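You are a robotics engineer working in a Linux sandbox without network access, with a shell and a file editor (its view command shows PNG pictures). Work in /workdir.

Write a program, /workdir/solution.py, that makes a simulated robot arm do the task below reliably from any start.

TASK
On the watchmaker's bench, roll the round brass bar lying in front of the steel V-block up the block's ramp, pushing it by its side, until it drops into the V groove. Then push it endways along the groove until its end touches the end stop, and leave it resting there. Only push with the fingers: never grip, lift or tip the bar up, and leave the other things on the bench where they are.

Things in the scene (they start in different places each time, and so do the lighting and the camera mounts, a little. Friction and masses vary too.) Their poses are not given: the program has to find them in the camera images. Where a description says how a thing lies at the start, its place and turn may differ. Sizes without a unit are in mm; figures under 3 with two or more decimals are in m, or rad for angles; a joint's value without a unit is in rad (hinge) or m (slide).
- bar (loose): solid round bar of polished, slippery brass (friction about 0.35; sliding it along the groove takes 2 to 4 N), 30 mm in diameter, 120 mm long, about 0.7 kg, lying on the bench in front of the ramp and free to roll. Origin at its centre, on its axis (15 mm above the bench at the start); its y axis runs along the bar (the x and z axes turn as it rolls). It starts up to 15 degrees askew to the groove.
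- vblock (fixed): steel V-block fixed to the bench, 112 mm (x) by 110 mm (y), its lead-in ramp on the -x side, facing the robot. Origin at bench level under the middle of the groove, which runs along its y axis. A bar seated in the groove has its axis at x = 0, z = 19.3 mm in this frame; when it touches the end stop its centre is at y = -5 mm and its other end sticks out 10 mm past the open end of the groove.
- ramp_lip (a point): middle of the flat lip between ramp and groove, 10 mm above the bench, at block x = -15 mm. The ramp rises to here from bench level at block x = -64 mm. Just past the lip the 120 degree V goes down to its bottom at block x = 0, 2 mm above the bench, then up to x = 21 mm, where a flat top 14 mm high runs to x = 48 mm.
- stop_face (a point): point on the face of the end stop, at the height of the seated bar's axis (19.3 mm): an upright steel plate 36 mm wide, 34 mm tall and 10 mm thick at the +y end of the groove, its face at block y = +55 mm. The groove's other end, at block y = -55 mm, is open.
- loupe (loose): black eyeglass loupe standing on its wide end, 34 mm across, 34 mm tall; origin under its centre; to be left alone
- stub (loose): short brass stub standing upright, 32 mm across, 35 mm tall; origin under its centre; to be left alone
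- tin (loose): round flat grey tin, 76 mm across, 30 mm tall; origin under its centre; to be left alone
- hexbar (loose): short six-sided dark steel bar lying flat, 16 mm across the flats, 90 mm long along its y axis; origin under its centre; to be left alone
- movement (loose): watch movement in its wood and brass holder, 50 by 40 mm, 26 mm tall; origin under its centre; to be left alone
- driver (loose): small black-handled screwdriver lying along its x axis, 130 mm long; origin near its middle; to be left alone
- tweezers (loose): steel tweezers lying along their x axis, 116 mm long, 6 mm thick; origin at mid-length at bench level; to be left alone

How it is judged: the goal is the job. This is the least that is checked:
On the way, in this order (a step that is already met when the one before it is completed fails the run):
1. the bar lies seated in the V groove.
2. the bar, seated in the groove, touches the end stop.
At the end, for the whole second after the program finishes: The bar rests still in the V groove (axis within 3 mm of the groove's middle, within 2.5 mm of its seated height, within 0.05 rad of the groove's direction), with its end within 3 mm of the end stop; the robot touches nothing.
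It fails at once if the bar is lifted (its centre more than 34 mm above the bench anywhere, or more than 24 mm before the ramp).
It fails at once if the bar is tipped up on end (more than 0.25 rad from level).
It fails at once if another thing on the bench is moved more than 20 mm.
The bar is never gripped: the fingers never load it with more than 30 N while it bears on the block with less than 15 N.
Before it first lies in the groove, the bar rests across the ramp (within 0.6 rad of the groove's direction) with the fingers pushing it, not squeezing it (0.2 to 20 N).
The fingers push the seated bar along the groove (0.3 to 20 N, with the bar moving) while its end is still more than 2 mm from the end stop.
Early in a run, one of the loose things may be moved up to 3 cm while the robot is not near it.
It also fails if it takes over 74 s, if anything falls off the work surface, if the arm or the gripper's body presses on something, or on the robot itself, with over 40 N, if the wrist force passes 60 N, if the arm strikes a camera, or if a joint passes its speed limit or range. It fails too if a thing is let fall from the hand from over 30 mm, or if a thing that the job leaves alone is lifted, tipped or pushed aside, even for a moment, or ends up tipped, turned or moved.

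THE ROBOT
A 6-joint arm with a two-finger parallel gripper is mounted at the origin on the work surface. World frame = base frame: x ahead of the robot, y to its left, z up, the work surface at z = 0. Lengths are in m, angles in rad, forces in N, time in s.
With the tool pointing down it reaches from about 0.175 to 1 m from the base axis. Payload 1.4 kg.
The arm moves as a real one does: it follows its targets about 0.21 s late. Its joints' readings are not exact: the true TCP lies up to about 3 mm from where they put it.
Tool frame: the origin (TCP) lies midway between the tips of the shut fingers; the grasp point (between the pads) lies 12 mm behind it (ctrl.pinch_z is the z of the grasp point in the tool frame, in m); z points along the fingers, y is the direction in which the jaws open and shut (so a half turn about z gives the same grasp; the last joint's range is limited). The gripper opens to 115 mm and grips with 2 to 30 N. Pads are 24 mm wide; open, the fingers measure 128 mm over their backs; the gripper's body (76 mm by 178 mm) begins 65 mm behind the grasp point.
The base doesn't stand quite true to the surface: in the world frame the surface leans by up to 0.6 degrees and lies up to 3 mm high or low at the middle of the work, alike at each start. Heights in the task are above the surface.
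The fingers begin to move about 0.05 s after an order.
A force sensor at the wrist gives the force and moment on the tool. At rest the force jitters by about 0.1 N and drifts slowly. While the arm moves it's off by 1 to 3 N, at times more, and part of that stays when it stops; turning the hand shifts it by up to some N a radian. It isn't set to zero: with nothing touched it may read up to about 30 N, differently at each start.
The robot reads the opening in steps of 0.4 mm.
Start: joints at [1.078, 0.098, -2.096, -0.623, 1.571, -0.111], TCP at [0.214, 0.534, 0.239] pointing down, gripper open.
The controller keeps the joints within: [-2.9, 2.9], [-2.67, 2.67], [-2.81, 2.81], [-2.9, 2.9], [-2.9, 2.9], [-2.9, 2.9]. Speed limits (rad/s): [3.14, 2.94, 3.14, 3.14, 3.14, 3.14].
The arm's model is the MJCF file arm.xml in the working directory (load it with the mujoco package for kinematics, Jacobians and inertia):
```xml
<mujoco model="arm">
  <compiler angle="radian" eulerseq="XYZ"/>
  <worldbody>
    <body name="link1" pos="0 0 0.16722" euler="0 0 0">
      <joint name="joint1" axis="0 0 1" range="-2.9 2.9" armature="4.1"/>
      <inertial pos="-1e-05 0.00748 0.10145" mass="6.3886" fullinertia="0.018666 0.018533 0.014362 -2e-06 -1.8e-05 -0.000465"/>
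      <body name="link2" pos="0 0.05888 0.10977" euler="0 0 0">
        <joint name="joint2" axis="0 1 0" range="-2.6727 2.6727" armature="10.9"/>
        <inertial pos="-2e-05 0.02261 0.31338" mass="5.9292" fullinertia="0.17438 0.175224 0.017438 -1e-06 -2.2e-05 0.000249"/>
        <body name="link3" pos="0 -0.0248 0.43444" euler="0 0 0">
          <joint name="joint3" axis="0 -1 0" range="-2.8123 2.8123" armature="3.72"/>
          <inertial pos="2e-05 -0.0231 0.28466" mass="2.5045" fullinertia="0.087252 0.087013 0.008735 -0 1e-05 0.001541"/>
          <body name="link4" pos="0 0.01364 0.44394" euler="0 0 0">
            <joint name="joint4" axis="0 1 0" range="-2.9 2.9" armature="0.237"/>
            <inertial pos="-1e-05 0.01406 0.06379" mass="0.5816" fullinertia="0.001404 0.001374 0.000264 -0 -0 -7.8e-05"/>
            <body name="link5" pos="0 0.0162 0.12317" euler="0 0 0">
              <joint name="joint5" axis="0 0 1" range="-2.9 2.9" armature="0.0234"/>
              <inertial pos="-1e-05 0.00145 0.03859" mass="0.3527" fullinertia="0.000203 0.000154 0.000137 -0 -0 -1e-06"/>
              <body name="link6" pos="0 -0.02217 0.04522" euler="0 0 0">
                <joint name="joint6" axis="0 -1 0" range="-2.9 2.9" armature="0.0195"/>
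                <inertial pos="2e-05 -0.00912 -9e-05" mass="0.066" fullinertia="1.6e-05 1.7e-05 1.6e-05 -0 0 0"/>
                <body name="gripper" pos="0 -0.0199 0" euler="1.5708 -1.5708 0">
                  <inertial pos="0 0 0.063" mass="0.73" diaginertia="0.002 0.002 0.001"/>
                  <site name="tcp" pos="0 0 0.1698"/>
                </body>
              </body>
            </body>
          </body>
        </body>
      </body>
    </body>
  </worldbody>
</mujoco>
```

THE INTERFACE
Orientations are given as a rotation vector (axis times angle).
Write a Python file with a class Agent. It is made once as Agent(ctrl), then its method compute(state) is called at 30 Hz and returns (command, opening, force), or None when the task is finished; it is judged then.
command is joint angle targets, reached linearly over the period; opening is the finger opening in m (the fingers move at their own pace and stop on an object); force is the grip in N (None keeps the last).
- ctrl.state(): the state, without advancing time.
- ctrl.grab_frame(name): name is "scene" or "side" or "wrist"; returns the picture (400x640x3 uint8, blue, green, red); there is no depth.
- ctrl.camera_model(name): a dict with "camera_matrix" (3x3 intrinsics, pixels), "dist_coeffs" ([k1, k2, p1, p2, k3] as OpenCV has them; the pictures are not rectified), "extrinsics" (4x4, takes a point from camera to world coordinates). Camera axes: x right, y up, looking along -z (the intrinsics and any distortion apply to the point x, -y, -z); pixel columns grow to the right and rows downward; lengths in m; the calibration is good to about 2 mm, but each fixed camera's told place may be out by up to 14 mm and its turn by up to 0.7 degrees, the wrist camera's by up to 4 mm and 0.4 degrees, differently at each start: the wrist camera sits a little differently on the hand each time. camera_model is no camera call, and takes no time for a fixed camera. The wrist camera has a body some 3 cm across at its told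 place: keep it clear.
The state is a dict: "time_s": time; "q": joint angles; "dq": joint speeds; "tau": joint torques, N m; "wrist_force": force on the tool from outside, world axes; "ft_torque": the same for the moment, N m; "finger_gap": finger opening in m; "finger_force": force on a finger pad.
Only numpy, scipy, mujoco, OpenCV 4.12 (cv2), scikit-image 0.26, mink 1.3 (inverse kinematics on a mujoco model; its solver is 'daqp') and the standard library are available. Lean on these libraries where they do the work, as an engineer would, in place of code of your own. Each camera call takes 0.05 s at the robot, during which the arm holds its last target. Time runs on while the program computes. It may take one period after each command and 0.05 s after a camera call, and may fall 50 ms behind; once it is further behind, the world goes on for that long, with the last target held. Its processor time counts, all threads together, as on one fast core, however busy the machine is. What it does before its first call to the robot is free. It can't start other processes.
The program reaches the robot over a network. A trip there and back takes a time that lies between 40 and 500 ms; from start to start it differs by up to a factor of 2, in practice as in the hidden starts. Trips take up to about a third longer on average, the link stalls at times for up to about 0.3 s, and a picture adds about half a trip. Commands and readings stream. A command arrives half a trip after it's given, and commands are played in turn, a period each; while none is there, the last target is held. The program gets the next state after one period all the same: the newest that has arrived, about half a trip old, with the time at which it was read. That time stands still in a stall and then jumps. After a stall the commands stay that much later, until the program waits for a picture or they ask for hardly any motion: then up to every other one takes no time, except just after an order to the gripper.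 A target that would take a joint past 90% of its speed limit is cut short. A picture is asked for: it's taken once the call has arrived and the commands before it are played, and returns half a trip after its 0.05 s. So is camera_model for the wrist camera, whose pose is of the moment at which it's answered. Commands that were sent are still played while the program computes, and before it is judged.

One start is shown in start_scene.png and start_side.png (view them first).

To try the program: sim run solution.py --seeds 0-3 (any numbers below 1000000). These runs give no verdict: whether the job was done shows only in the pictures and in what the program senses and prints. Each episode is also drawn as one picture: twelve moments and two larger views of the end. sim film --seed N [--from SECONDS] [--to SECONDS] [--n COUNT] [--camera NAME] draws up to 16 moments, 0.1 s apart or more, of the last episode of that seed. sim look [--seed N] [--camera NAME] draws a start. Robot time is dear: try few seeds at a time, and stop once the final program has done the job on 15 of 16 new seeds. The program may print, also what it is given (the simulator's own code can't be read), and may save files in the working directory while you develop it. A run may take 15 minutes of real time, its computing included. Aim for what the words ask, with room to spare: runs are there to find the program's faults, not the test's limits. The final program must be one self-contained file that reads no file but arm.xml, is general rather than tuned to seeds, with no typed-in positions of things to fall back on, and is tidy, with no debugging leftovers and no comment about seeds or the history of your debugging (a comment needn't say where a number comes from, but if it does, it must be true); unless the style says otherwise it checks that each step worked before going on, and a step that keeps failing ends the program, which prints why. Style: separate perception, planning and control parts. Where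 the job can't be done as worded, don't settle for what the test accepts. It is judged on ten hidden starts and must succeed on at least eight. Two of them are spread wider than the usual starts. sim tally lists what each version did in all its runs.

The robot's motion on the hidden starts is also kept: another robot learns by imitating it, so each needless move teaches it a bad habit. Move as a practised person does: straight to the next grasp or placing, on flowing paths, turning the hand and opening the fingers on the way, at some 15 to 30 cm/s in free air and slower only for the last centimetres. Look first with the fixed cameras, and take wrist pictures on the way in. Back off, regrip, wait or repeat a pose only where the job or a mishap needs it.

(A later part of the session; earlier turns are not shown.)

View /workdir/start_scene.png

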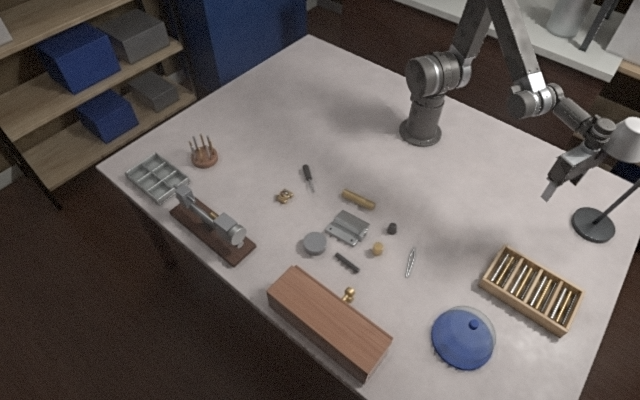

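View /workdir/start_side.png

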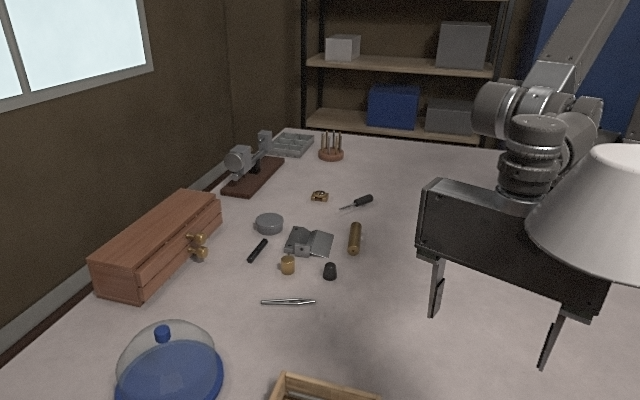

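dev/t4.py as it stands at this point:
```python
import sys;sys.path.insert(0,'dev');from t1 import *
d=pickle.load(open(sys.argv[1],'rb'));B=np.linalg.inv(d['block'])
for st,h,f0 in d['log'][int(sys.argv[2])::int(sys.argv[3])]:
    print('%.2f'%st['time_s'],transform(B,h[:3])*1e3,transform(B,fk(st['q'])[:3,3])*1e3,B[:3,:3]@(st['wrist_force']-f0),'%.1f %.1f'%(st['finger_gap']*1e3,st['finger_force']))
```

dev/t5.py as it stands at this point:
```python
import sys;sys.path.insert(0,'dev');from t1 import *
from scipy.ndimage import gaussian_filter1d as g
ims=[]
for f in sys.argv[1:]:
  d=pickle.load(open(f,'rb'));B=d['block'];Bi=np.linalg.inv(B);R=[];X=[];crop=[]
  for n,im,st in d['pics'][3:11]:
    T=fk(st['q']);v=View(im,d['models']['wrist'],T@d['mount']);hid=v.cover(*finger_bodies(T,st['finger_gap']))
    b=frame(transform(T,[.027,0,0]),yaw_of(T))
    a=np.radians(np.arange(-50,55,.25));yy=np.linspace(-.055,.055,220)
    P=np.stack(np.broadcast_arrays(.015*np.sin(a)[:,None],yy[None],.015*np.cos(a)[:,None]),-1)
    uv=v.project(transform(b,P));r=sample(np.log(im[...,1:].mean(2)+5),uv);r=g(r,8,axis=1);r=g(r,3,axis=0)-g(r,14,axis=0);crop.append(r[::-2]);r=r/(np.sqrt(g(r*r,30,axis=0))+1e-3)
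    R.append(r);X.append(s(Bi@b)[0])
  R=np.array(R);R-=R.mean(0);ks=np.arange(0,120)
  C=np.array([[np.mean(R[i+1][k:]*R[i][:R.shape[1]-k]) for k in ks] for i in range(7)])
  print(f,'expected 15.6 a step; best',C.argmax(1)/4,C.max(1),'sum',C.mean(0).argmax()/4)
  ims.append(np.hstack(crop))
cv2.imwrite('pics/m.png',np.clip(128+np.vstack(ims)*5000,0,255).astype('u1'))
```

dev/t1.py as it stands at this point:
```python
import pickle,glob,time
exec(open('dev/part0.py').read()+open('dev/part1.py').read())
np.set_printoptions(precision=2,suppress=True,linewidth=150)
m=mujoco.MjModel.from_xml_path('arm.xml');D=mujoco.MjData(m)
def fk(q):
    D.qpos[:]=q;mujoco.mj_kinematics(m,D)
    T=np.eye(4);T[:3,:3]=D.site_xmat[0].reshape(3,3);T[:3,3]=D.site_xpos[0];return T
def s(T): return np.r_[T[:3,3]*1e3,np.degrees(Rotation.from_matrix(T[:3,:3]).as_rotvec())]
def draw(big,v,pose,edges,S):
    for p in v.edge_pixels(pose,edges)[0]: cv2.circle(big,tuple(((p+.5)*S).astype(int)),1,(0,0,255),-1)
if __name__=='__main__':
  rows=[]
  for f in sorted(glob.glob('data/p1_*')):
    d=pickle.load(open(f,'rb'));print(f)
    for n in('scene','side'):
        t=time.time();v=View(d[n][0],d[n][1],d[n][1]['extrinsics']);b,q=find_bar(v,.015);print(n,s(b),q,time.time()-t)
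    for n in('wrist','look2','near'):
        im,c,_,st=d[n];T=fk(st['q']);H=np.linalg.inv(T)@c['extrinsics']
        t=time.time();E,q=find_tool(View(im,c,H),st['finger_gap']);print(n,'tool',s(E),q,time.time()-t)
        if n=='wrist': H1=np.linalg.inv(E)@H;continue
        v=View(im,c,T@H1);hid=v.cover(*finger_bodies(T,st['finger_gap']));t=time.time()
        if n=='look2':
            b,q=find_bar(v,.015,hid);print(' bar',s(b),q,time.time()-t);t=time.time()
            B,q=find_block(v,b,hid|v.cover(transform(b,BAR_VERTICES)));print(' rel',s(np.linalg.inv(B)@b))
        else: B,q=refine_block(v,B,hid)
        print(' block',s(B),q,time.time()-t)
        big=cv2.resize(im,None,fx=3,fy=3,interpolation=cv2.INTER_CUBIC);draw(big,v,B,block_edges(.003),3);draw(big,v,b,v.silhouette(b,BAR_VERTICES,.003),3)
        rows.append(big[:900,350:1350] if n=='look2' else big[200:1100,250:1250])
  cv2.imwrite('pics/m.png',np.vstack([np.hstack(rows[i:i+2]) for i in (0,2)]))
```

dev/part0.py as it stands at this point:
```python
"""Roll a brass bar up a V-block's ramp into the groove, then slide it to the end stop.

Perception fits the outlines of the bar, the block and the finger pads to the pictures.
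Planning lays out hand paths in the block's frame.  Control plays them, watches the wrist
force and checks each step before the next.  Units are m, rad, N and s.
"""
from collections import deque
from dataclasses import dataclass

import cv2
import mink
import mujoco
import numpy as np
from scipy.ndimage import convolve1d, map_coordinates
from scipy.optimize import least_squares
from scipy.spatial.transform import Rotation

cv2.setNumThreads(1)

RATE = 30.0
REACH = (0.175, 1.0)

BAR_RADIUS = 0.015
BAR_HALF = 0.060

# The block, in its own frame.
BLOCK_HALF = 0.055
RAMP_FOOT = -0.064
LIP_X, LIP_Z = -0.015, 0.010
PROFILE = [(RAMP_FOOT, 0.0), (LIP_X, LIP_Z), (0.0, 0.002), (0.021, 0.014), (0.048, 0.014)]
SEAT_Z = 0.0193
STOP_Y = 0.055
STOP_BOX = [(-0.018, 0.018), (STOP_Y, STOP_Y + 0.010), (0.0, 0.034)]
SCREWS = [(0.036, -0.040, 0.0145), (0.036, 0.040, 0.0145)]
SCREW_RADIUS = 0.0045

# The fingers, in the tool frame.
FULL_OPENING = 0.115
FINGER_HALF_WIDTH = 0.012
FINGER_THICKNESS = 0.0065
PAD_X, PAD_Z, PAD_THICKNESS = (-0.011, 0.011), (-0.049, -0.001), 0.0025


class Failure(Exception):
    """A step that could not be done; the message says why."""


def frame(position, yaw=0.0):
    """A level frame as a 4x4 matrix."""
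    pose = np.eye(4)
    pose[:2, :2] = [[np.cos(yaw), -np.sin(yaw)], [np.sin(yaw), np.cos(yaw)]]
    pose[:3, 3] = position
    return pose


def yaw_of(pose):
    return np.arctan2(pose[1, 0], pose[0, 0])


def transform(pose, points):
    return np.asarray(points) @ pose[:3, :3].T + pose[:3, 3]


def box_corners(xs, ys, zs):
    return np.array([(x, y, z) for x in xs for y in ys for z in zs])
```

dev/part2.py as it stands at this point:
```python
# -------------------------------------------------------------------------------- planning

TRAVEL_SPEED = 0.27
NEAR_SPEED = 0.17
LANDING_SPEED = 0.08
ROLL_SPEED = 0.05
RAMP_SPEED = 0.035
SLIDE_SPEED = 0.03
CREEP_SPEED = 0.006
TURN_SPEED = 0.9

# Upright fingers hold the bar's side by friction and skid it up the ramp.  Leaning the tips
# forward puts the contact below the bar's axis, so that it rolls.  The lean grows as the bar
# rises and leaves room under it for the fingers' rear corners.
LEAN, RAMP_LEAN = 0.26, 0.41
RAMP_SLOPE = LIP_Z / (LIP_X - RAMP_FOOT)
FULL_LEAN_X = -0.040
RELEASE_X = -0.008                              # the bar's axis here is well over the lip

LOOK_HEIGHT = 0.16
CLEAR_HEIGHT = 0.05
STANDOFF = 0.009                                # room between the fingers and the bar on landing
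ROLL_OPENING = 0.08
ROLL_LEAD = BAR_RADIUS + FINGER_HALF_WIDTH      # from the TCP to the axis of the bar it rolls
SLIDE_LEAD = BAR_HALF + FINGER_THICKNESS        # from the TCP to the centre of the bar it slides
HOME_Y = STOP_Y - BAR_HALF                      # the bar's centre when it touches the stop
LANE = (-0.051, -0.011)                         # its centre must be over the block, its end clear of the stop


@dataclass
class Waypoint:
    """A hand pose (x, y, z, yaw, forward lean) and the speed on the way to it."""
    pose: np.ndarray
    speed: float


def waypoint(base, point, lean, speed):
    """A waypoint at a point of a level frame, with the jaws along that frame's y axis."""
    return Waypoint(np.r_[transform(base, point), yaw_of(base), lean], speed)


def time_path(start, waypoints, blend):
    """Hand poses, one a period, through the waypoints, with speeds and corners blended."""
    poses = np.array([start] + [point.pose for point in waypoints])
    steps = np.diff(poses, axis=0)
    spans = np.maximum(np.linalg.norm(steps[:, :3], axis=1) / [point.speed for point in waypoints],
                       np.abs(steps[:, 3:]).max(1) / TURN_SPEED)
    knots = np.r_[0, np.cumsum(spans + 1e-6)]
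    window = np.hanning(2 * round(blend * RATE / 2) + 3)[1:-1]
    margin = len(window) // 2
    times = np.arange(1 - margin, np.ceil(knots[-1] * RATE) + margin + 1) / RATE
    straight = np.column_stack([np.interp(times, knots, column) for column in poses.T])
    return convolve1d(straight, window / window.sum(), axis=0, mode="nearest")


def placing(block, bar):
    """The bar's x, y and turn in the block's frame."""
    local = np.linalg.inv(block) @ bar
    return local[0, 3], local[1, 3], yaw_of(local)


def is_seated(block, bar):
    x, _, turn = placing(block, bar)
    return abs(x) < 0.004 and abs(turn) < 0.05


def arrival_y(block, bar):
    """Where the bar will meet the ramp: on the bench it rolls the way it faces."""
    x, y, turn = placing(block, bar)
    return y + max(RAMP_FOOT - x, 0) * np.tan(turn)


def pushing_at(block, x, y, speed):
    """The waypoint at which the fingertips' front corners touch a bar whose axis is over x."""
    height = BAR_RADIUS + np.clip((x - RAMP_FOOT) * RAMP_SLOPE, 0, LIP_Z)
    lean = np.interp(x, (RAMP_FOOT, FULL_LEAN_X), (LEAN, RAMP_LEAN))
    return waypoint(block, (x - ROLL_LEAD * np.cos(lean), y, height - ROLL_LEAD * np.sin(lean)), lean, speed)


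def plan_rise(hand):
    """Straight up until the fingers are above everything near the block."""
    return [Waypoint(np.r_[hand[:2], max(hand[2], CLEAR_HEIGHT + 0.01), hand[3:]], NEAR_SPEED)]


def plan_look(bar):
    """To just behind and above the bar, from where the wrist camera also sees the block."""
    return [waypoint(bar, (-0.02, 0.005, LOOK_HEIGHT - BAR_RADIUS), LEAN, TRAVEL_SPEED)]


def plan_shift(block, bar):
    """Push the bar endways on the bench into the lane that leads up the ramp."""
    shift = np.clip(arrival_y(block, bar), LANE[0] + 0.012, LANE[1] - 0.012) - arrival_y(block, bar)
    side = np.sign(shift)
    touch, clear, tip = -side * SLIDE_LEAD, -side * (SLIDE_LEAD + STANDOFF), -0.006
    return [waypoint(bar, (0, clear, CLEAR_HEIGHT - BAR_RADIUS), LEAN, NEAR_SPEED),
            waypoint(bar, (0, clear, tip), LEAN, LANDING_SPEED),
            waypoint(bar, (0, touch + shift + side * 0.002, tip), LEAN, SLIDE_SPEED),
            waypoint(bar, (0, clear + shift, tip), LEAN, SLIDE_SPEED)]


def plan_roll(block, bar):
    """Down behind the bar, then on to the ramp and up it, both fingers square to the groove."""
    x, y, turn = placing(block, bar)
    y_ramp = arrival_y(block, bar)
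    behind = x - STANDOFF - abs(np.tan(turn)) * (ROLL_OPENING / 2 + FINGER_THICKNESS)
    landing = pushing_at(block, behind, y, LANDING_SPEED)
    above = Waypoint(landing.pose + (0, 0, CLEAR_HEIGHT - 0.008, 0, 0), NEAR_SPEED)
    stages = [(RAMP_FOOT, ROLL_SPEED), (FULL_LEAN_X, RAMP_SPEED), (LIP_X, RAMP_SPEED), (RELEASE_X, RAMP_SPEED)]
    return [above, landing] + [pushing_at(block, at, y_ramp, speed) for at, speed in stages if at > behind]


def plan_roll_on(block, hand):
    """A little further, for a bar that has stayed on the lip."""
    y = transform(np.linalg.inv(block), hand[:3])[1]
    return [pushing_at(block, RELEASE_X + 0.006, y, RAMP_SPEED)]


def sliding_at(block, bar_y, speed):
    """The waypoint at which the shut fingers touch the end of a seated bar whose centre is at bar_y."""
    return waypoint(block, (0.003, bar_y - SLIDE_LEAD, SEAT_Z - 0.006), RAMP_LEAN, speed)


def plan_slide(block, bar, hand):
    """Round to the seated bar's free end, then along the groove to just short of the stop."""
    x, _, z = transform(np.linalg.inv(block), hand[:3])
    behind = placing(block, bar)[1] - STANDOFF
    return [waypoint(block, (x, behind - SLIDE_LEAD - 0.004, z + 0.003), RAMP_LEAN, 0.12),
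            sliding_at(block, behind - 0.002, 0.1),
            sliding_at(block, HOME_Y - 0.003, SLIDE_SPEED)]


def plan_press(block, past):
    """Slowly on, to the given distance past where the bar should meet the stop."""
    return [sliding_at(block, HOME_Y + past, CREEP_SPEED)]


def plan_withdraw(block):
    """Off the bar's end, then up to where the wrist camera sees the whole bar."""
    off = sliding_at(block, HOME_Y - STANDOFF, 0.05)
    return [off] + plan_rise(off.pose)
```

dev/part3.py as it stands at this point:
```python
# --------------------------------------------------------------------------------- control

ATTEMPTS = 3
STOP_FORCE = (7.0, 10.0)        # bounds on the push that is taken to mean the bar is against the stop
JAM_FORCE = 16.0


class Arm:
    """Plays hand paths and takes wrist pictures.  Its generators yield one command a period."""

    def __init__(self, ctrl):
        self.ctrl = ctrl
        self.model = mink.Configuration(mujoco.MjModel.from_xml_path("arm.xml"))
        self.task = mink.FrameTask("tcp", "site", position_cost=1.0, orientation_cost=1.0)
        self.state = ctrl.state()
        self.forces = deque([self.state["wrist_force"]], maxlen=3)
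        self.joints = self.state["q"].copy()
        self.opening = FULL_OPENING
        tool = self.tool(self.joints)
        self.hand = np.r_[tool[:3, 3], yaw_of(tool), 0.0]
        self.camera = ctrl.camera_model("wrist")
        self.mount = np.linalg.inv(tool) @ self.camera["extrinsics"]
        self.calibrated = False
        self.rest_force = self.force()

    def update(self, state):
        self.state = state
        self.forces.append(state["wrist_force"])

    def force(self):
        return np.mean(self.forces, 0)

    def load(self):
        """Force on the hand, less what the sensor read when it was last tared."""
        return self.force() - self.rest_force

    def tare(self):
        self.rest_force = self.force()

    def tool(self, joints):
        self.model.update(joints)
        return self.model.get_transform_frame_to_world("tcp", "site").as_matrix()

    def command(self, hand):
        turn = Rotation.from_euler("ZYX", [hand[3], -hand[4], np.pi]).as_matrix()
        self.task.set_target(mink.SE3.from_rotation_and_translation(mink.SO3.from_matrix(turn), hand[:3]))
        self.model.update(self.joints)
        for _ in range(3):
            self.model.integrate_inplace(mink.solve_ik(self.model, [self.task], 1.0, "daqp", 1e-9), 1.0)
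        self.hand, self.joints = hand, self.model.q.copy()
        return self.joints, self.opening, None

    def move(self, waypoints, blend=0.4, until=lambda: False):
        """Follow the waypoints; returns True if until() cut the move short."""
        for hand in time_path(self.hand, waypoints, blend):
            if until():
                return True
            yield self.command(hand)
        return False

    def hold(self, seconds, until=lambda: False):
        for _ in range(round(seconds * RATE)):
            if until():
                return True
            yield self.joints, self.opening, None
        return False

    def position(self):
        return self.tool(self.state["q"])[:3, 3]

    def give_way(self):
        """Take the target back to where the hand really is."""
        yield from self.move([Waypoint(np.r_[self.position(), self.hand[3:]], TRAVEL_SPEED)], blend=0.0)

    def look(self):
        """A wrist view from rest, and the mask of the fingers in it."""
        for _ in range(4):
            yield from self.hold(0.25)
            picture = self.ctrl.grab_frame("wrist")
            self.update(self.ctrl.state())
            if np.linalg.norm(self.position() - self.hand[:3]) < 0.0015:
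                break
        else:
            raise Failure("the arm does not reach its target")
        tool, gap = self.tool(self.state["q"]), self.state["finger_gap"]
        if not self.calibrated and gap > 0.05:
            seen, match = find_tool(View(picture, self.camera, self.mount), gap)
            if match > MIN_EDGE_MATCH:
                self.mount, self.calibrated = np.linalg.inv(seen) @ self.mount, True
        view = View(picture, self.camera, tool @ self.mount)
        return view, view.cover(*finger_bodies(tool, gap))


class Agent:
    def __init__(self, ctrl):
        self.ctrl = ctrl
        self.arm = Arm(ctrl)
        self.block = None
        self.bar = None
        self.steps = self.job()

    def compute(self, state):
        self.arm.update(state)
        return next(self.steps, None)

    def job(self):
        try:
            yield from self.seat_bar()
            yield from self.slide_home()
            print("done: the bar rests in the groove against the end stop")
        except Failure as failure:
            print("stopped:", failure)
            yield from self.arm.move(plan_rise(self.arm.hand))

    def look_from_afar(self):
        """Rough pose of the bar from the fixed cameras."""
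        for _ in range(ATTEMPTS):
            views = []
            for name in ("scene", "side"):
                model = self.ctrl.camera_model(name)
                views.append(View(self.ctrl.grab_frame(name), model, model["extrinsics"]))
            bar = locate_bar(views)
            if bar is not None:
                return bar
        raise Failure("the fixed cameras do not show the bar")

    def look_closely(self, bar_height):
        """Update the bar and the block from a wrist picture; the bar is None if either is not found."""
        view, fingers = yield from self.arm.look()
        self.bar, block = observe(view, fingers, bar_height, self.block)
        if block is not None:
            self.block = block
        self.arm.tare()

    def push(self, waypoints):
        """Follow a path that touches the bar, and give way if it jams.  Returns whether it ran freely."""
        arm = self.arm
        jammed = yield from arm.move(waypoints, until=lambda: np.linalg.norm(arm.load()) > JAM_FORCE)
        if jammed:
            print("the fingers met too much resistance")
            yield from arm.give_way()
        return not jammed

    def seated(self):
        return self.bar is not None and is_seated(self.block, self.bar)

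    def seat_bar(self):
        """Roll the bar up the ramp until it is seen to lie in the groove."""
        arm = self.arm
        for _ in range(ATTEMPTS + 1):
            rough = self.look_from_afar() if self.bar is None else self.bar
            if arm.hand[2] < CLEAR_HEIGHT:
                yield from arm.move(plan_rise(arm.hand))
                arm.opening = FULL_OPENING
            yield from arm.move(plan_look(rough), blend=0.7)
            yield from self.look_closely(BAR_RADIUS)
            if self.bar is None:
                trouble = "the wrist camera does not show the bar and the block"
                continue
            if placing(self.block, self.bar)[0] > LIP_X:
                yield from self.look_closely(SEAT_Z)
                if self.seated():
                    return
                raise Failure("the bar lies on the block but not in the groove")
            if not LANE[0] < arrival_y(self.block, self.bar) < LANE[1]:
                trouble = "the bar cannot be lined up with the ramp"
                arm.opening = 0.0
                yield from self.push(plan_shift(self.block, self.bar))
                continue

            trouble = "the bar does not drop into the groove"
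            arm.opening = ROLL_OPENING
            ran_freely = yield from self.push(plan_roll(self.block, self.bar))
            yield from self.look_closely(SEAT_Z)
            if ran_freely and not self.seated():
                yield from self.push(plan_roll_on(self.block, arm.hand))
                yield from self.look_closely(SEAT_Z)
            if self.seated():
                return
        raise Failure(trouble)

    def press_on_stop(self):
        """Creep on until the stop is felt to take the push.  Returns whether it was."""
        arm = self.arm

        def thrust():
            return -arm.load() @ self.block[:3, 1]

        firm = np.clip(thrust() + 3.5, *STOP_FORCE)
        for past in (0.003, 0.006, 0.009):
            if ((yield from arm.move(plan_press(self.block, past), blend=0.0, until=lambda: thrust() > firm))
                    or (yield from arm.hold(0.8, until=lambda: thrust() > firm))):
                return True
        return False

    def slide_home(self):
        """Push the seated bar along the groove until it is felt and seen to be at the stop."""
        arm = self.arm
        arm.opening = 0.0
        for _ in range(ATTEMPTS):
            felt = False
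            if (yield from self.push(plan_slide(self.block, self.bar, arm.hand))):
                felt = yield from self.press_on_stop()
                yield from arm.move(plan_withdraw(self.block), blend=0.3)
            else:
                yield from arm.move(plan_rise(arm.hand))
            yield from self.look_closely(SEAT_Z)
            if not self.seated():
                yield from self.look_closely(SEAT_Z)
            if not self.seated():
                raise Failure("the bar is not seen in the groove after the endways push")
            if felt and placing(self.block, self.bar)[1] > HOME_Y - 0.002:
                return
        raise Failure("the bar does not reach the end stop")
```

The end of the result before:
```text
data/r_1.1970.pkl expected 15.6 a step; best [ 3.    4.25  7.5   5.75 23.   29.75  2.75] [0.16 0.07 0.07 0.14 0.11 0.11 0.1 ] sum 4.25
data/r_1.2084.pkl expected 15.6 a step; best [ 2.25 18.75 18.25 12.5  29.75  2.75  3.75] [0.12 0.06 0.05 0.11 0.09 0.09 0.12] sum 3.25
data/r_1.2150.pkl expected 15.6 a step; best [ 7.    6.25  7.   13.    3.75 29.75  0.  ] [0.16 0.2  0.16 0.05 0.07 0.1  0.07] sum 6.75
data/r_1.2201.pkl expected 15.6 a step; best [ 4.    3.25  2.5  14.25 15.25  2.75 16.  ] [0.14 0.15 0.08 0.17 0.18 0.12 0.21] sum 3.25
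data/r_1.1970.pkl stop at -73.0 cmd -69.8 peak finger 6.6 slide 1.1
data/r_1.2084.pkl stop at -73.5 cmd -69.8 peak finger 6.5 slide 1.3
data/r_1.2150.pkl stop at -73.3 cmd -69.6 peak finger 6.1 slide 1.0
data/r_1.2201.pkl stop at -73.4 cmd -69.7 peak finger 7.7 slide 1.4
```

```bash
cd /workdir; sed -i 's/for x in (-.060.*/for x in np.arange(-.060,-.0305,.001):/' dev/exp.py; cat dev/part[0-3].py dev/tail.py dev/exp.py > dev/try2.py; sim run dev/try2.py --seeds 5 | head -3
cat > dev/t5.py <<'E'
import sys;sys.path.insert(0,'dev');from t1 import *
from scipy.ndimage import gaussian_filter1d as g
d=pickle.load(open(sys.argv[1],'rb'));B=d['block'];Bi=np.linalg.inv(B);R=[]
for n,im,st in d['pics'][3:33]:
    T=fk(st['q']);v=View(im,d['models']['wrist'],T@d['mount'])
    b=frame(transform(T,[.027,0,0]),yaw_of(T))
    a=np.radians(np.arange(-50,60,.25));r=[]
    for y0 in(-.02,.005):
        yy=np.linspace(y0,y0+.015,40)
        P=np.stack(np.broadcast_arrays(.015*np.sin(a)[:,None],yy[None],.015*np.cos(a)[:,None]),-1)
        q=sample(np.log(im[...,1:].mean(2)+5),v.project(transform(b,P))).mean(1);r.append(g(q,4)-g(q,30))
    R.append(np.hstack(r))
R=np.array(R);R-=R.mean(0)
cv2.imwrite('pics/m.png',cv2.resize(np.clip(128+R*4000,0,255).astype('u1'),None,fx=1.5,fy=20,interpolation=0))
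ks=np.arange(-40,60);C=np.array([[np.mean(np.roll(R[i+1],-k)*R[i]) for k in ks] for i in range(len(R)-1)])
print('expected 3.9',ks[C.argmax(1)]/4,ks[C.mean(0).argmax()]/4)
E
python dev/t5.py data/r_1.2150.pkl
```

View /workdir/pics/m.png

```text
seed 5: ran (38.84 s, 0.23 s of it while the program computed)
  peaks (forces smoothed over 0.04 s; joint_speed as a share of its limit): {'wrist_N': 13.28, 'joint_speed': 0.21}
  printed:
expected 3.9 [ 5.    0.75  1.   -0.5   1.    1.25  1.5   1.    3.75  3.75  4.    4.    4.25  4.5   4.    4.    4.    4.25  4.    4.    4.25  2.75  5.25  4.25
  3.75  4.25  3.75  3.75  3.5 ] 3.75
```

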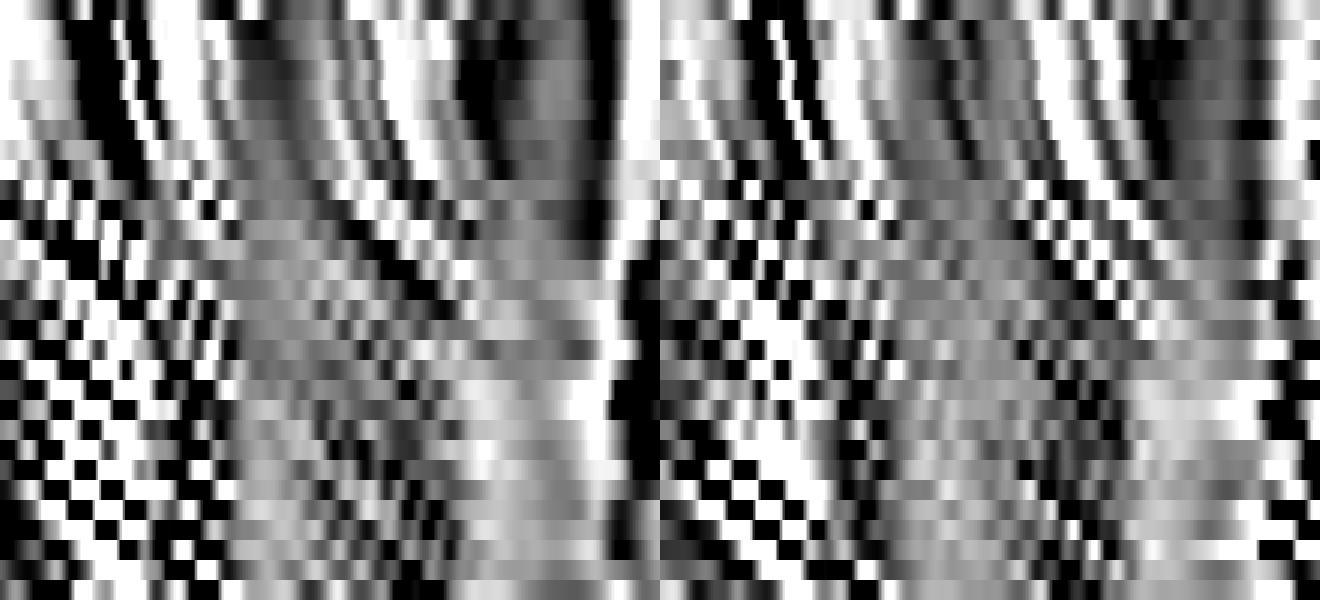

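```bash
cd /workdir; python - <<'E'
def sub(f,*prs):
    p=open(f).read()
    for a,b in prs:
        assert a in p,a
        p=p.replace(a,b)
    open(f,'w').write(p)
sub('dev/part0.py',("FINGER_THICKNESS = 0.0065","FINGER_THICKNESS = 0.008"))
sub('dev/part2.py',("HOME_Y - 0.003, SLIDE","HOME_Y - 0.002, SLIDE"))
sub('dev/part3.py',("(0.003, 0.006, 0.009)","(0.002, 0.004, 0.006, 0.008)"),("hold(0.8","hold(0.9"),
('''            if placing(self.block, self.bar)[0] > LIP_X:
                yield from self.look_closely(SEAT_Z)
                if self.seated():
                    return
                raise Failure("the bar lies on the block but not in the groove")
            if not LANE[0] < arrival_y(self.block, self.bar) < LANE[1]:
''','''            if self.seated():
                return
            x = placing(self.block, self.bar)[0]
            if x > RELEASE_X + STANDOFF:
                raise Failure("the bar lies beyond the groove")
            if x < RAMP_FOOT and not LANE[0] < arrival_y(self.block, self.bar) < LANE[1]:
'''))
E
cat > dev/t7.py <<'E'
import sys;sys.path.insert(0,'dev');from t1 import *
rng=np.random.default_rng(0)
for f in sorted(glob.glob('data/r_*')):
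    d=pickle.load(open(f,'rb'));B=d['block']
    for n,im,st in [d['pics'][2]]+d['pics'][-2:]:
        T=fk(st['q']);v=View(im,d['models']['wrist'],T@d['mount']);hid=v.cover(*finger_bodies(T,st['finger_gap']))
        q,b=find_bars(v,.017,hid)[0];hid=hid|v.cover(transform(b,BAR_VERTICES*1.1));B0,m0=refine_block(v,B,hid);o=[]
        for r in(.002,.004,.008,.02):
          for k in range(3):
            a=rng.uniform(0,6.3);B1,m=refine_block(v,B0@frame((r*np.cos(a),r*np.sin(a),rng.normal()*.001),rng.normal()*.01),hid)
            o.append('%.1f/%.2f'%(np.linalg.norm((B1-B0)[:3,3])*1e3,m))
          o.append('|')
        print('%.2f %.2f'%(q,m0),*o)
E
python dev/t7.py
```

```text
0.86 0.91 0.0/0.90 0.0/0.90 0.1/0.90 | 0.0/0.91 0.0/0.90 0.0/0.90 | 9.0/0.51 0.1/0.89 0.9/0.87 | 26.0/0.60 27.6/0.30 17.6/0.53 |
0.93 0.81 0.0/0.81 0.0/0.80 0.0/0.80 | 0.1/0.79 0.1/0.79 0.0/0.81 | 8.6/0.45 12.1/0.59 6.8/0.59 | 21.6/0.56 20.4/0.42 19.6/0.37 |
0.93 0.88 0.0/0.88 0.1/0.86 0.0/0.88 | 0.1/0.87 0.0/0.88 0.0/0.88 | 8.2/0.50 8.1/0.47 7.2/0.47 | 18.2/0.50 18.0/0.48 19.8/0.42 |
0.85 0.78 0.2/0.77 0.1/0.78 0.0/0.78 | 1.3/0.77 0.2/0.79 0.3/0.77 | 1.3/0.80 6.3/0.50 9.1/0.40 | 15.5/0.34 16.8/0.43 22.3/0.21 |
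0.92 0.85 0.1/0.81 0.1/0.82 0.0/0.80 | 0.1/0.84 0.0/0.81 0.1/0.84 | 11.1/0.63 8.2/0.43 12.5/0.47 | 19.1/0.28 18.5/0.43 18.2/0.56 |
0.93 0.90 0.0/0.90 0.0/0.90 0.0/0.90 | 0.0/0.90 0.0/0.90 0.0/0.90 | 5.4/0.57 5.4/0.59 6.3/0.55 | 22.6/0.32 19.3/0.24 21.1/0.64 |
0.89 0.91 0.0/0.90 0.0/0.91 0.0/0.91 | 0.0/0.91 0.0/0.91 0.0/0.91 | 11.0/0.59 8.6/0.52 8.4/0.58 | 19.8/0.37 27.0/0.33 17.4/0.51 |
0.94 0.80 0.0/0.80 0.0/0.80 0.0/0.80 | 0.0/0.79 0.0/0.79 0.1/0.79 | 11.0/0.62 8.5/0.72 8.5/0.73 | 22.1/0.58 17.9/0.43 17.9/0.26 |
0.93 0.82 0.1/0.81 0.1/0.79 0.0/0.80 | 0.2/0.85 0.2/0.86 0.1/0.82 | 10.9/0.54 6.8/0.42 10.0/0.47 | 22.2/0.59 23.2/0.51 17.2/0.55 |
0.88 0.89 0.0/0.88 0.0/0.88 0.0/0.88 | 0.0/0.89 0.0/0.87 0.0/0.88 | 0.0/0.86 0.1/0.87 0.1/0.88 | 19.7/0.24 18.4/0.30 17.2/0.46 |
0.93 0.85 0.0/0.84 0.0/0.86 0.0/0.83 | 0.1/0.84 0.0/0.84 0.0/0.84 | 6.8/0.57 8.8/0.52 7.0/0.62 | 18.3/0.27 18.9/0.55 24.8/0.31 |
0.93 0.84 0.1/0.83 0.7/0.75 0.0/0.84 | 0.1/0.81 1.4/0.81 1.4/0.80 | 9.3/0.55 10.1/0.49 11.0/0.66 | 26.7/0.42 20.5/0.26 19.5/0.57 |
```

```bash
cd /workdir; cat > dev/exp.py <<'E'
LANE=(-0.046,-0.020)
_pr=plan_roll
def plan_roll(b,r):
    w=_pr(b,r); y=arrival_y(b,r)
    return w[:-2]+[pushing_at(b,-0.022,y,RAMP_SPEED)]
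E
cat dev/part[0-3].py dev/tail.py dev/exp.py > dev/try2.py; sim run dev/try2.py --seeds 5;  sim run dev/try2.py --seeds 7
```

```text
seed 5: ran (22.98 s, 0.15 s of it while the program computed)
  peaks (forces smoothed over 0.04 s; joint_speed as a share of its limit): {'wrist_N': 9.1, 'joint_speed': 0.21}
  printed:
       tool [3.2 0.8 1.7 0.2] 0.93
       block [656.4  59.1   0.5  -7.4] 0.90  bar (array([-123.9,  -35.3,   15. ,  -12.8]), 'arr -49.0')
       block [656.4  59.9   1.6  -7.5] 0.90  bar (array([-120.9,  -23.5,   15. ,  -12.7]), 'arr -36.3')
       block [657.2  59.9   0.3  -7.2] 0.80  bar (array([-24.5, -33.2,  19.3,  -0.3]), 'arr -33.2')
       block [656.4  59.7   1.   -7.2] 0.89  bar (array([ -0.5, -38.2,  19.3,   0.1]), 'arr -38.2')
       block [655.6  59.7   0.3  -7. ] 0.91  bar (array([ 0.1, -4.2, 19.3, -1.3]), 'arr -4.2')
    done: the bar rests in the groove against the end stop
    data/r_1.2150.pkl
seed 5 drawn, picture: /workdir/pics/film_12_5.png
1 run
seed 7: ran (21.55 s, 0.11 s of it while the program computed)
  peaks (forces smoothed over 0.04 s; joint_speed as a share of its limit): {'wrist_N': 10.28, 'joint_speed': 0.25}
  printed:
       tool [ 0.4 -1.3 -1.1 -0.1] 0.88
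       block [599.8 176.3   0.7  -8.9] 0.91  bar (array([-116.6,  -25.1,   15. ,    9.2]), 'arr -16.6')
       block [599.6 176.6   1.4  -8.9] 0.84  bar (array([-114.2,  -39.5,   15. ,    9.4]), 'arr -31.2')
       block [601.  176.9   0.9  -8.9] 0.90  bar (array([-25.2, -31.4,  19.3,  -0.2]), 'arr -31.4')
       block [600.5 176.7   1.9  -8.9] 0.85  bar (array([  0.6, -31.4,  19.3,  -0.3]), 'arr -31.4')
       block [599.2 176.9   0.9  -9.2] 0.78  bar (array([ 1.7, -3.8, 19.3,  0.3]), 'arr -3.8')
    done: the bar rests in the groove against the end stop
    data/r_1.1970.pkl
seed 7 drawn, picture: /workdir/pics/film_13_7.png
1 run
```

```bash
cd /workdir; cat > dev/t8.py <<'E'
import sys;sys.path.insert(0,'dev');from t1 import *
d=pickle.load(open(sys.argv[1],'rb'));B=d['block'];o=[]
for n,im,st in d['pics'][-3:]:
    T=fk(st['q']);v=View(im,d['models']['wrist'],T@d['mount']);hid=v.cover(*finger_bodies(T,st['finger_gap']))
    b,B1=observe(v,hid,SEAT_Z,B);print(s(np.linalg.inv(B1)@b))
    big=cv2.resize(im,None,fx=2,fy=2,interpolation=cv2.INTER_CUBIC);draw(big,v,B1,block_edges(.003),2);draw(big,v,b,v.silhouette(b,BAR_VERTICES,.003),2)
    y=cv2.resize(cv2.applyColorMap(np.clip(v.yellowness*400,0,255).astype('u1'),cv2.COLORMAP_JET),None,fx=2,fy=2)
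    o.append(np.hstack([big[130:650,:1000],y[130:650,:1000]]))
cv2.imwrite('pics/m.png',np.vstack(o))
E
python dev/t8.py data/r_1.2150.pkl
```

View /workdir/pics/m.png

View /workdir/pics/film_13_7.png

```text
[ -0.56 -38.17  19.3    0.     0.     0.09]
[ 0.48 -4.33 19.3   0.    0.   -1.22]
[-0.21 -4.32 19.3   0.    0.   -1.  ]
```

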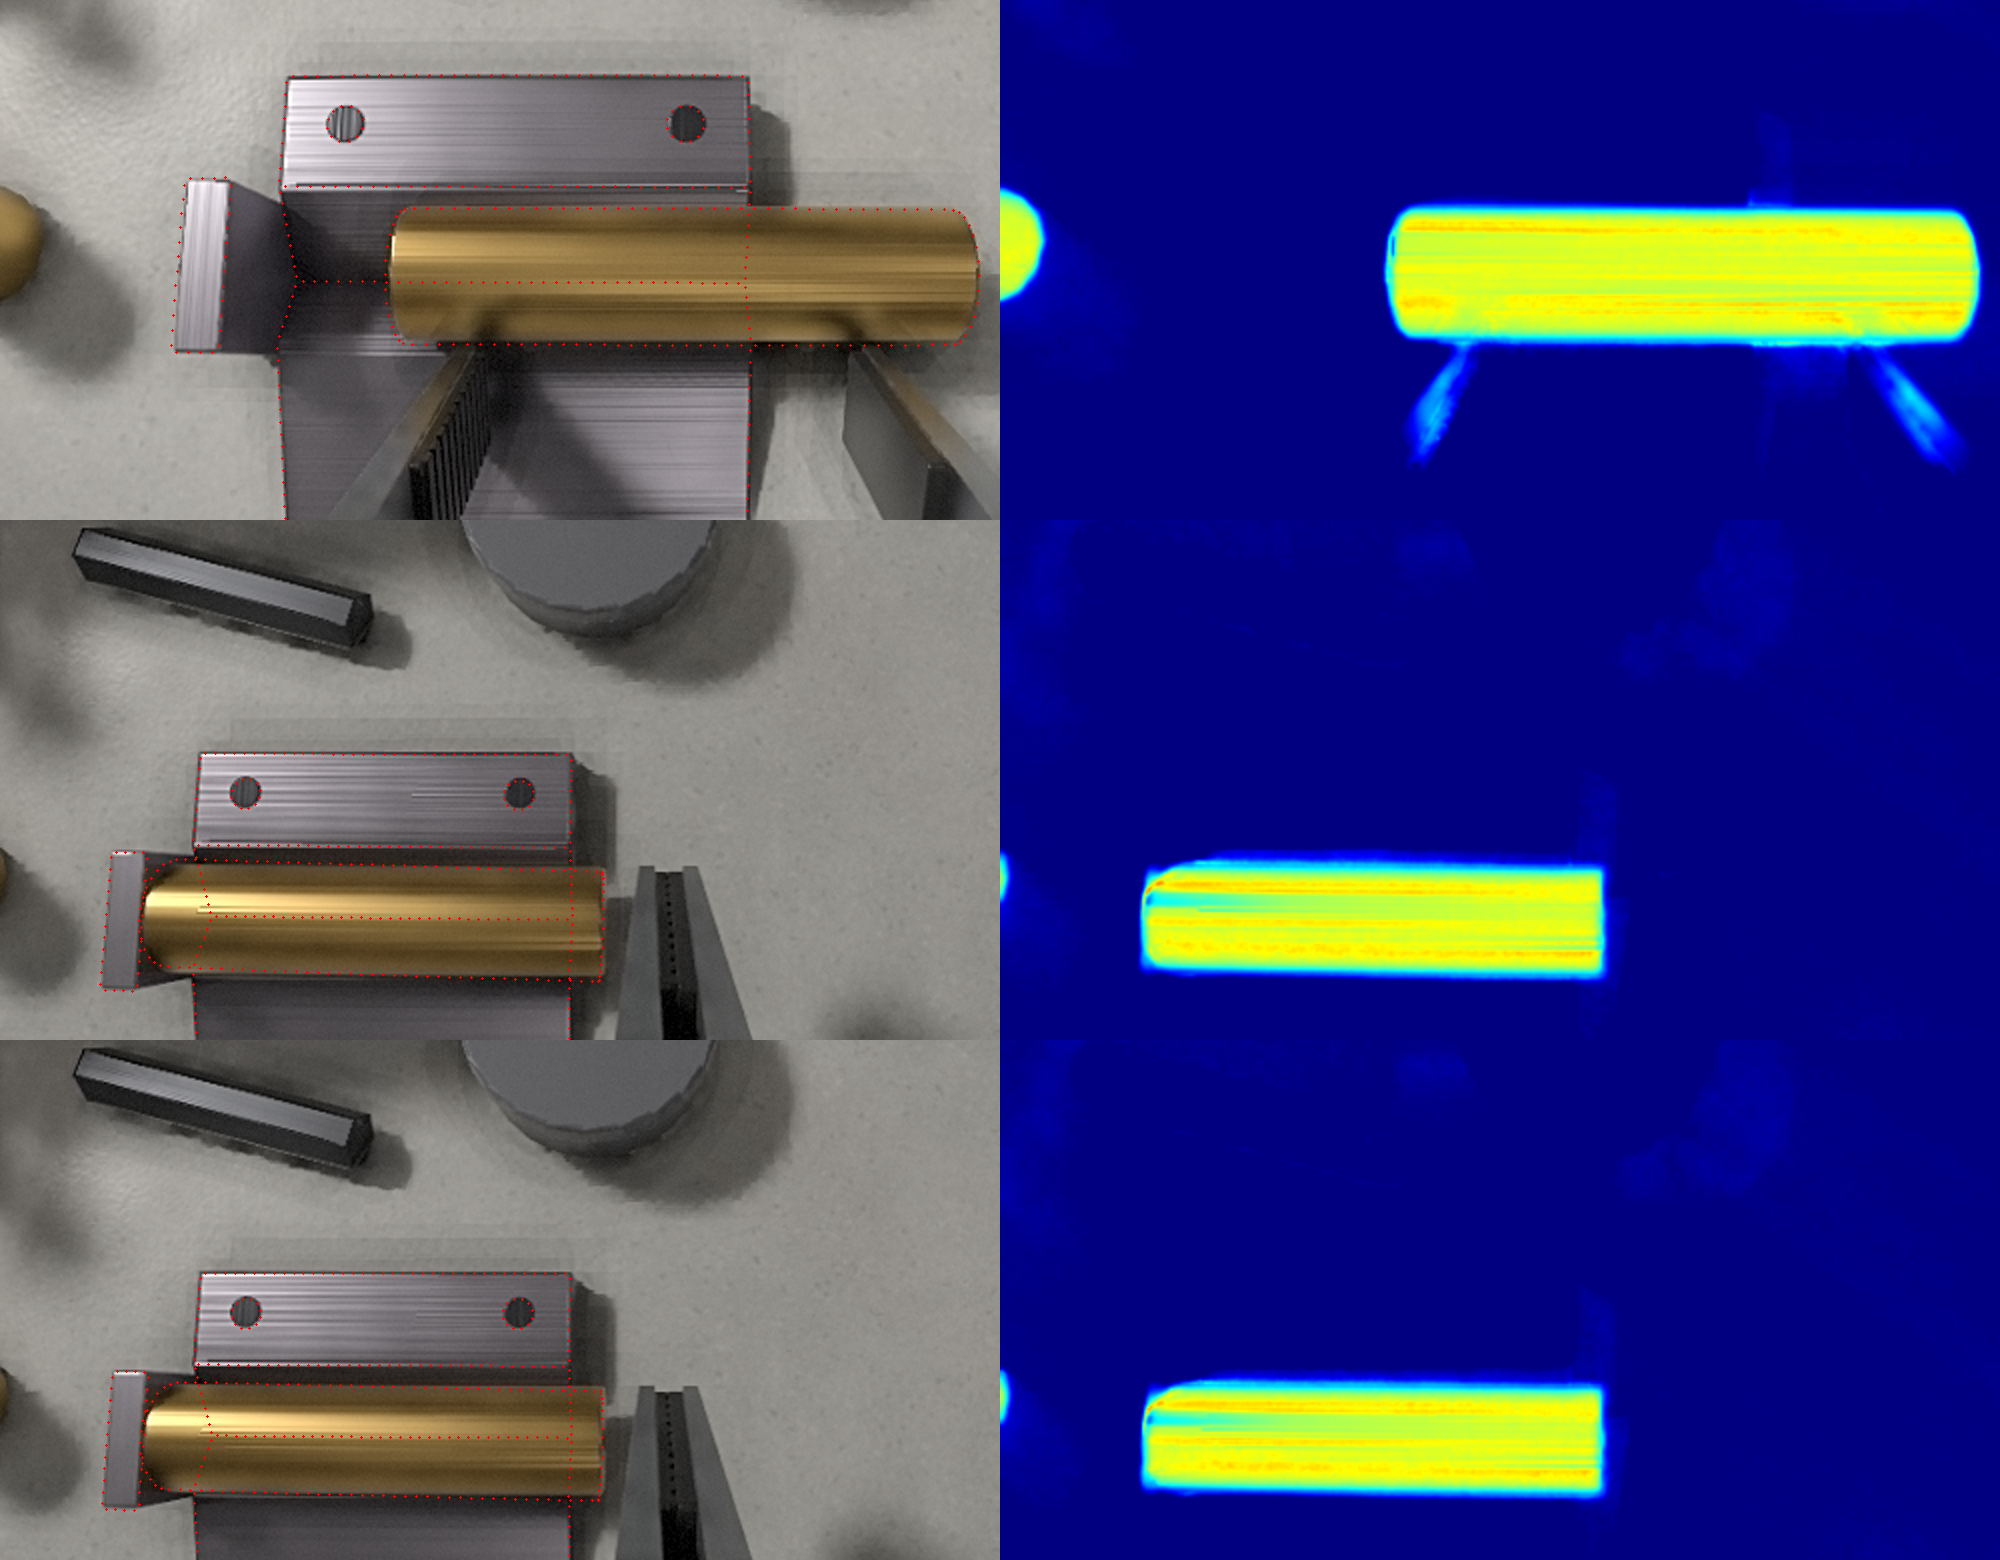

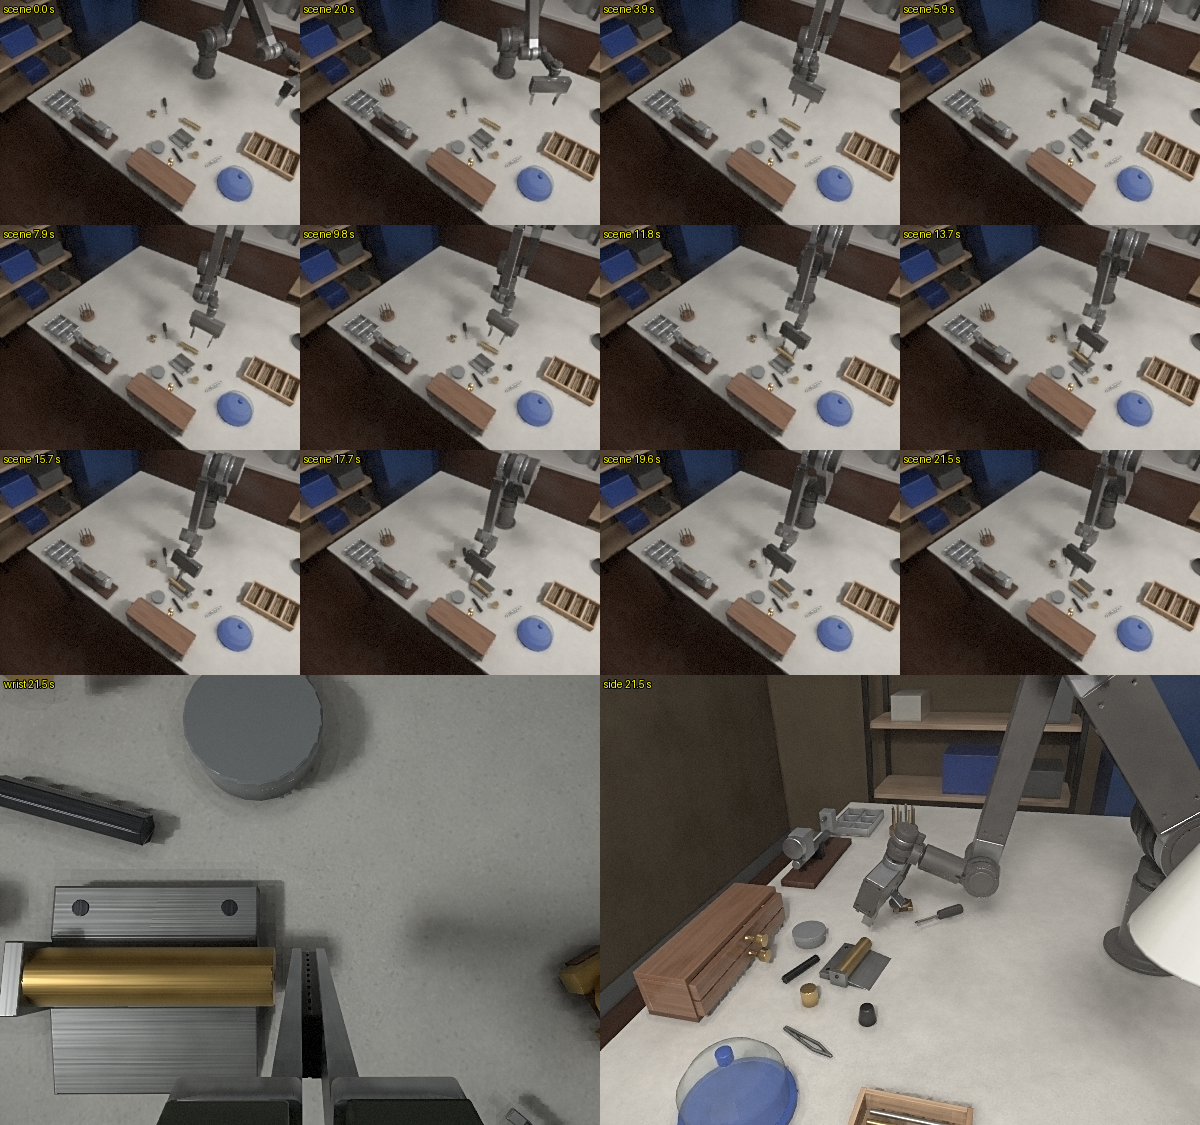

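```bash
cd /workdir; python dev/t4.py data/r_1.2150.pkl -110 3 | tail -40; cat > dev/exp.py <<'E'
_sh=_Agent.slide_home
def slide_home(self):
    for _ in range(3): yield from self.look_closely(SEAT_Z)
    print('slide')
    yield from _sh(self)
    for _ in range(6): yield from self.look_closely(SEAT_Z)
_Agent.slide_home=slide_home
E
cat dev/part[0-3].py dev/tail.py dev/exp.py > dev/try2.py; sim run dev/try2.py --seeds 5
```

```text
17.41 [   3.59 -109.78   13.9 ] [  -9.77 -116.25   16.66] [-0.03  0.4   0.66] 0.4 0.0
17.51 [   3.59 -106.78   13.9 ] [  -2.82 -116.45   15.55] [ 0.43 -0.4   0.12] 0.4 0.0
17.61 [   3.6  -103.78   13.9 ] [   0.97 -114.99   14.46] [-0.44  0.03 -0.19] 0.4 0.0
17.71 [   3.61 -100.78   13.9 ] [   2.26 -112.38   13.89] [ 0.02 -0.11 -0.65] 0.4 0.0
17.81 [  3.62 -97.78  13.9 ] [   2.73 -109.4    13.83] [-0.58 -0.01 -0.54] 0.4 0.0
17.91 [  3.62 -94.78  13.9 ] [   3.12 -106.41   13.95] [ 0.44 -0.41  0.03] 0.4 0.0
18.01 [  3.63 -91.78  13.9 ] [   3.38 -103.89   14.03] [-0.26 -1.91  0.68] 0.4 0.9
18.11 [  3.64 -88.78  13.9 ] [   3.54 -100.93   14.05] [-0.01 -1.78  0.97] 0.4 1.0
18.21 [  3.65 -85.78  13.9 ] [  3.64 -97.87  14.06] [-1.11 -2.41  1.36] 0.4 1.0
18.31 [  3.65 -82.78  13.9 ] [  3.68 -94.78  14.05] [-1.03 -1.42  1.21] 0.4 1.0
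18.41 [  3.66 -79.79  13.9 ] [  3.7  -91.72  14.03] [-0.49 -2.06  1.66] 0.4 1.0
18.51 [  3.67 -77.14  13.9 ] [  3.7  -88.68  13.99] [ 0.12 -2.88  1.06] 0.4 1.0
18.61 [  3.67 -75.5   13.9 ] [  3.69 -85.66  13.96] [-0.3  -1.96  1.53] 0.4 1.0
18.71 [  3.67 -74.98  13.9 ] [  3.68 -82.65  13.94] [ 0.13 -1.53  1.07] 0.4 1.0
18.81 [  3.67 -74.74  13.9 ] [  3.68 -79.77  13.92] [-0.09 -1.93  1.25] 0.4 1.0
18.91 [  3.67 -74.14  13.9 ] [  3.68 -77.41  13.92] [-0.56 -1.54  1.55] 0.4 1.0
19.01 [  3.67 -73.54  13.9 ] [  3.68 -75.97  13.91] [-0.79 -1.82  1.29] 0.4 1.0
19.11 [  3.68 -72.94  13.9 ] [  3.67 -75.32  13.91] [-0.24 -2.14  1.21] 0.4 1.0
19.21 [  3.68 -72.34  13.9 ] [  3.67 -74.82  13.91] [-0.72 -1.79  1.33] 0.4 1.0
19.31 [  3.68 -71.74  13.9 ] [  3.67 -74.24  13.9 ] [-0.33 -1.97  1.43] 0.4 1.0
19.40 [  3.68 -71.14  13.9 ] [  3.67 -73.66  13.9 ] [-0.48 -1.97  1.53] 0.4 1.0
19.51 [  3.68 -70.94  13.9 ] [  3.68 -73.11  13.9 ] [-0.52 -3.35  1.38] 0.4 1.6
19.60 [  3.68 -70.94  13.9 ] [  3.68 -73.09  13.91] [-0.69 -5.59  1.95] 0.4 2.7
19.71 [  3.68 -70.94  13.9 ] [  3.68 -73.08  13.92] [-1.02 -7.25  2.3 ] 0.4 3.7
19.81 [  3.68 -71.49  13.9 ] [  3.68 -73.08  13.92] [-1.35 -8.28  2.83] 0.4 4.2
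19.91 [  3.67 -74.46  13.9 ] [  3.68 -73.08  13.92] [-1.43 -8.63  2.86] 0.4 4.3
20.01 [  3.66 -78.95  15.01] [  3.68 -73.09  13.92] [-1.89 -9.01  2.73] 0.4 4.3
20.11 [  3.66 -81.55  23.19] [  3.68 -73.09  13.92] [-1.72 -8.92  2.83] 0.4 4.3
20.21 [  3.65 -81.94  38.8 ] [  3.72 -73.11  13.9 ] [-1.79 -4.76  2.4 ] 0.4 2.4
20.31 [  3.65 -81.94  53.25] [  3.76 -74.14  13.72] [-0.24  0.45 -0.21] 0.4 0.0
20.41 [  3.65 -81.94  59.21] [  2.98 -77.29  15.6 ] [ 0.37  0.23 -1.28] 0.4 0.0
20.51 [  3.65 -81.94  59.65] [  2.55 -79.78  24.7 ] [ 0.68  0.52 -0.87] 0.4 0.0
20.61 [  3.65 -81.94  59.65] [  3.43 -80.87  39.8 ] [ 0.47  1.43 -0.28] 0.4 0.0
20.71 [  3.65 -81.94  59.65] [  4.56 -81.22  53.04] [-0.17 -1.46 -0.67] 0.4 0.0
21.09 [  3.65 -81.94  59.65] [  3.23 -81.85  58.05] [ 0.34 -0.17 -0.05] 0.4 0.0
21.19 [  3.65 -81.94  59.65] [  3.29 -81.89  58.34] [ 0.46 -0.24  0.31] 0.4 0.0
21.29 [  3.65 -81.94  59.65] [  3.46 -81.91  58.9 ] [ 0.77 -0.08  0.26] 0.4 0.0
seed 5: ran (21.97 s, 0.2 s of it while the program computed)
  peaks (forces smoothed over 0.04 s; joint_speed as a share of its limit): {'wrist_N': 9.59, 'joint_speed': 0.21}
  printed:
       tool [3.2 0.8 1.7 0.2] 0.93
       block [656.4  59.1   0.5  -7.4] 0.90  bar (array([-123.9,  -35.3,   15. ,  -12.8]), 'arr -49.0')
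       block [656.2  59.8   0.4  -6.9] 0.89  bar (array([ -0.2, -49.3,  19.3,  -1.1]), 'arr -49.3')
       block [656.   59.9   0.3  -7.1] 0.82  bar (array([  0.3, -49.4,  19.3,  -0.9]), 'arr -49.4')
       block [656.   59.9   0.3  -7.1] 0.79  bar (array([  0.3, -49.4,  19.3,  -0.9]), 'arr -49.4')
       block [656.   59.9   0.3  -7.1] 0.81  bar (array([  0.3, -49.4,  19.3,  -0.9]), 'arr -49.4')
    slide
       block [655.9  59.5   1.1  -6.9] 0.76  bar (array([-0.8, -4.4, 19.3, -0.1]), 'arr -4.4')
       block [655.8  59.6   0.6  -6.9] 0.75  bar (array([-0.6, -4.1, 19.3, -0.1]), 'arr -4.1')
       block [655.4  59.7   0.2  -7.3] 0.79  bar (array([-0.3, -4.1, 19.3,  0.3]), 'arr -4.1')
       block [655.3  59.8   0.1  -7.4] 0.82  bar (array([-0.2, -4.2, 19.3,  0.4]), 'arr -4.2')
       block [655.4  60.   -0.1  -7.4] 0.83  bar (array([-0.2, -4.3, 19.3,  0.3]), 'arr -4.3')
       block [655.4  59.9   0.   -7.3] 0.83  bar (array([-0.2, -4.3, 19.3,  0.3]), 'arr -4.3')
       block [655.4  60.   -0.1  -7.3] 0.84  bar (array([-0.2, -4.3, 19.3,  0.3]), 'arr -4.3')
    done: the bar rests in the groove against the end stop
    data/r_1.2150.pkl
seed 5 drawn, picture: /workdir/pics/film_14_5.png
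1 run
```

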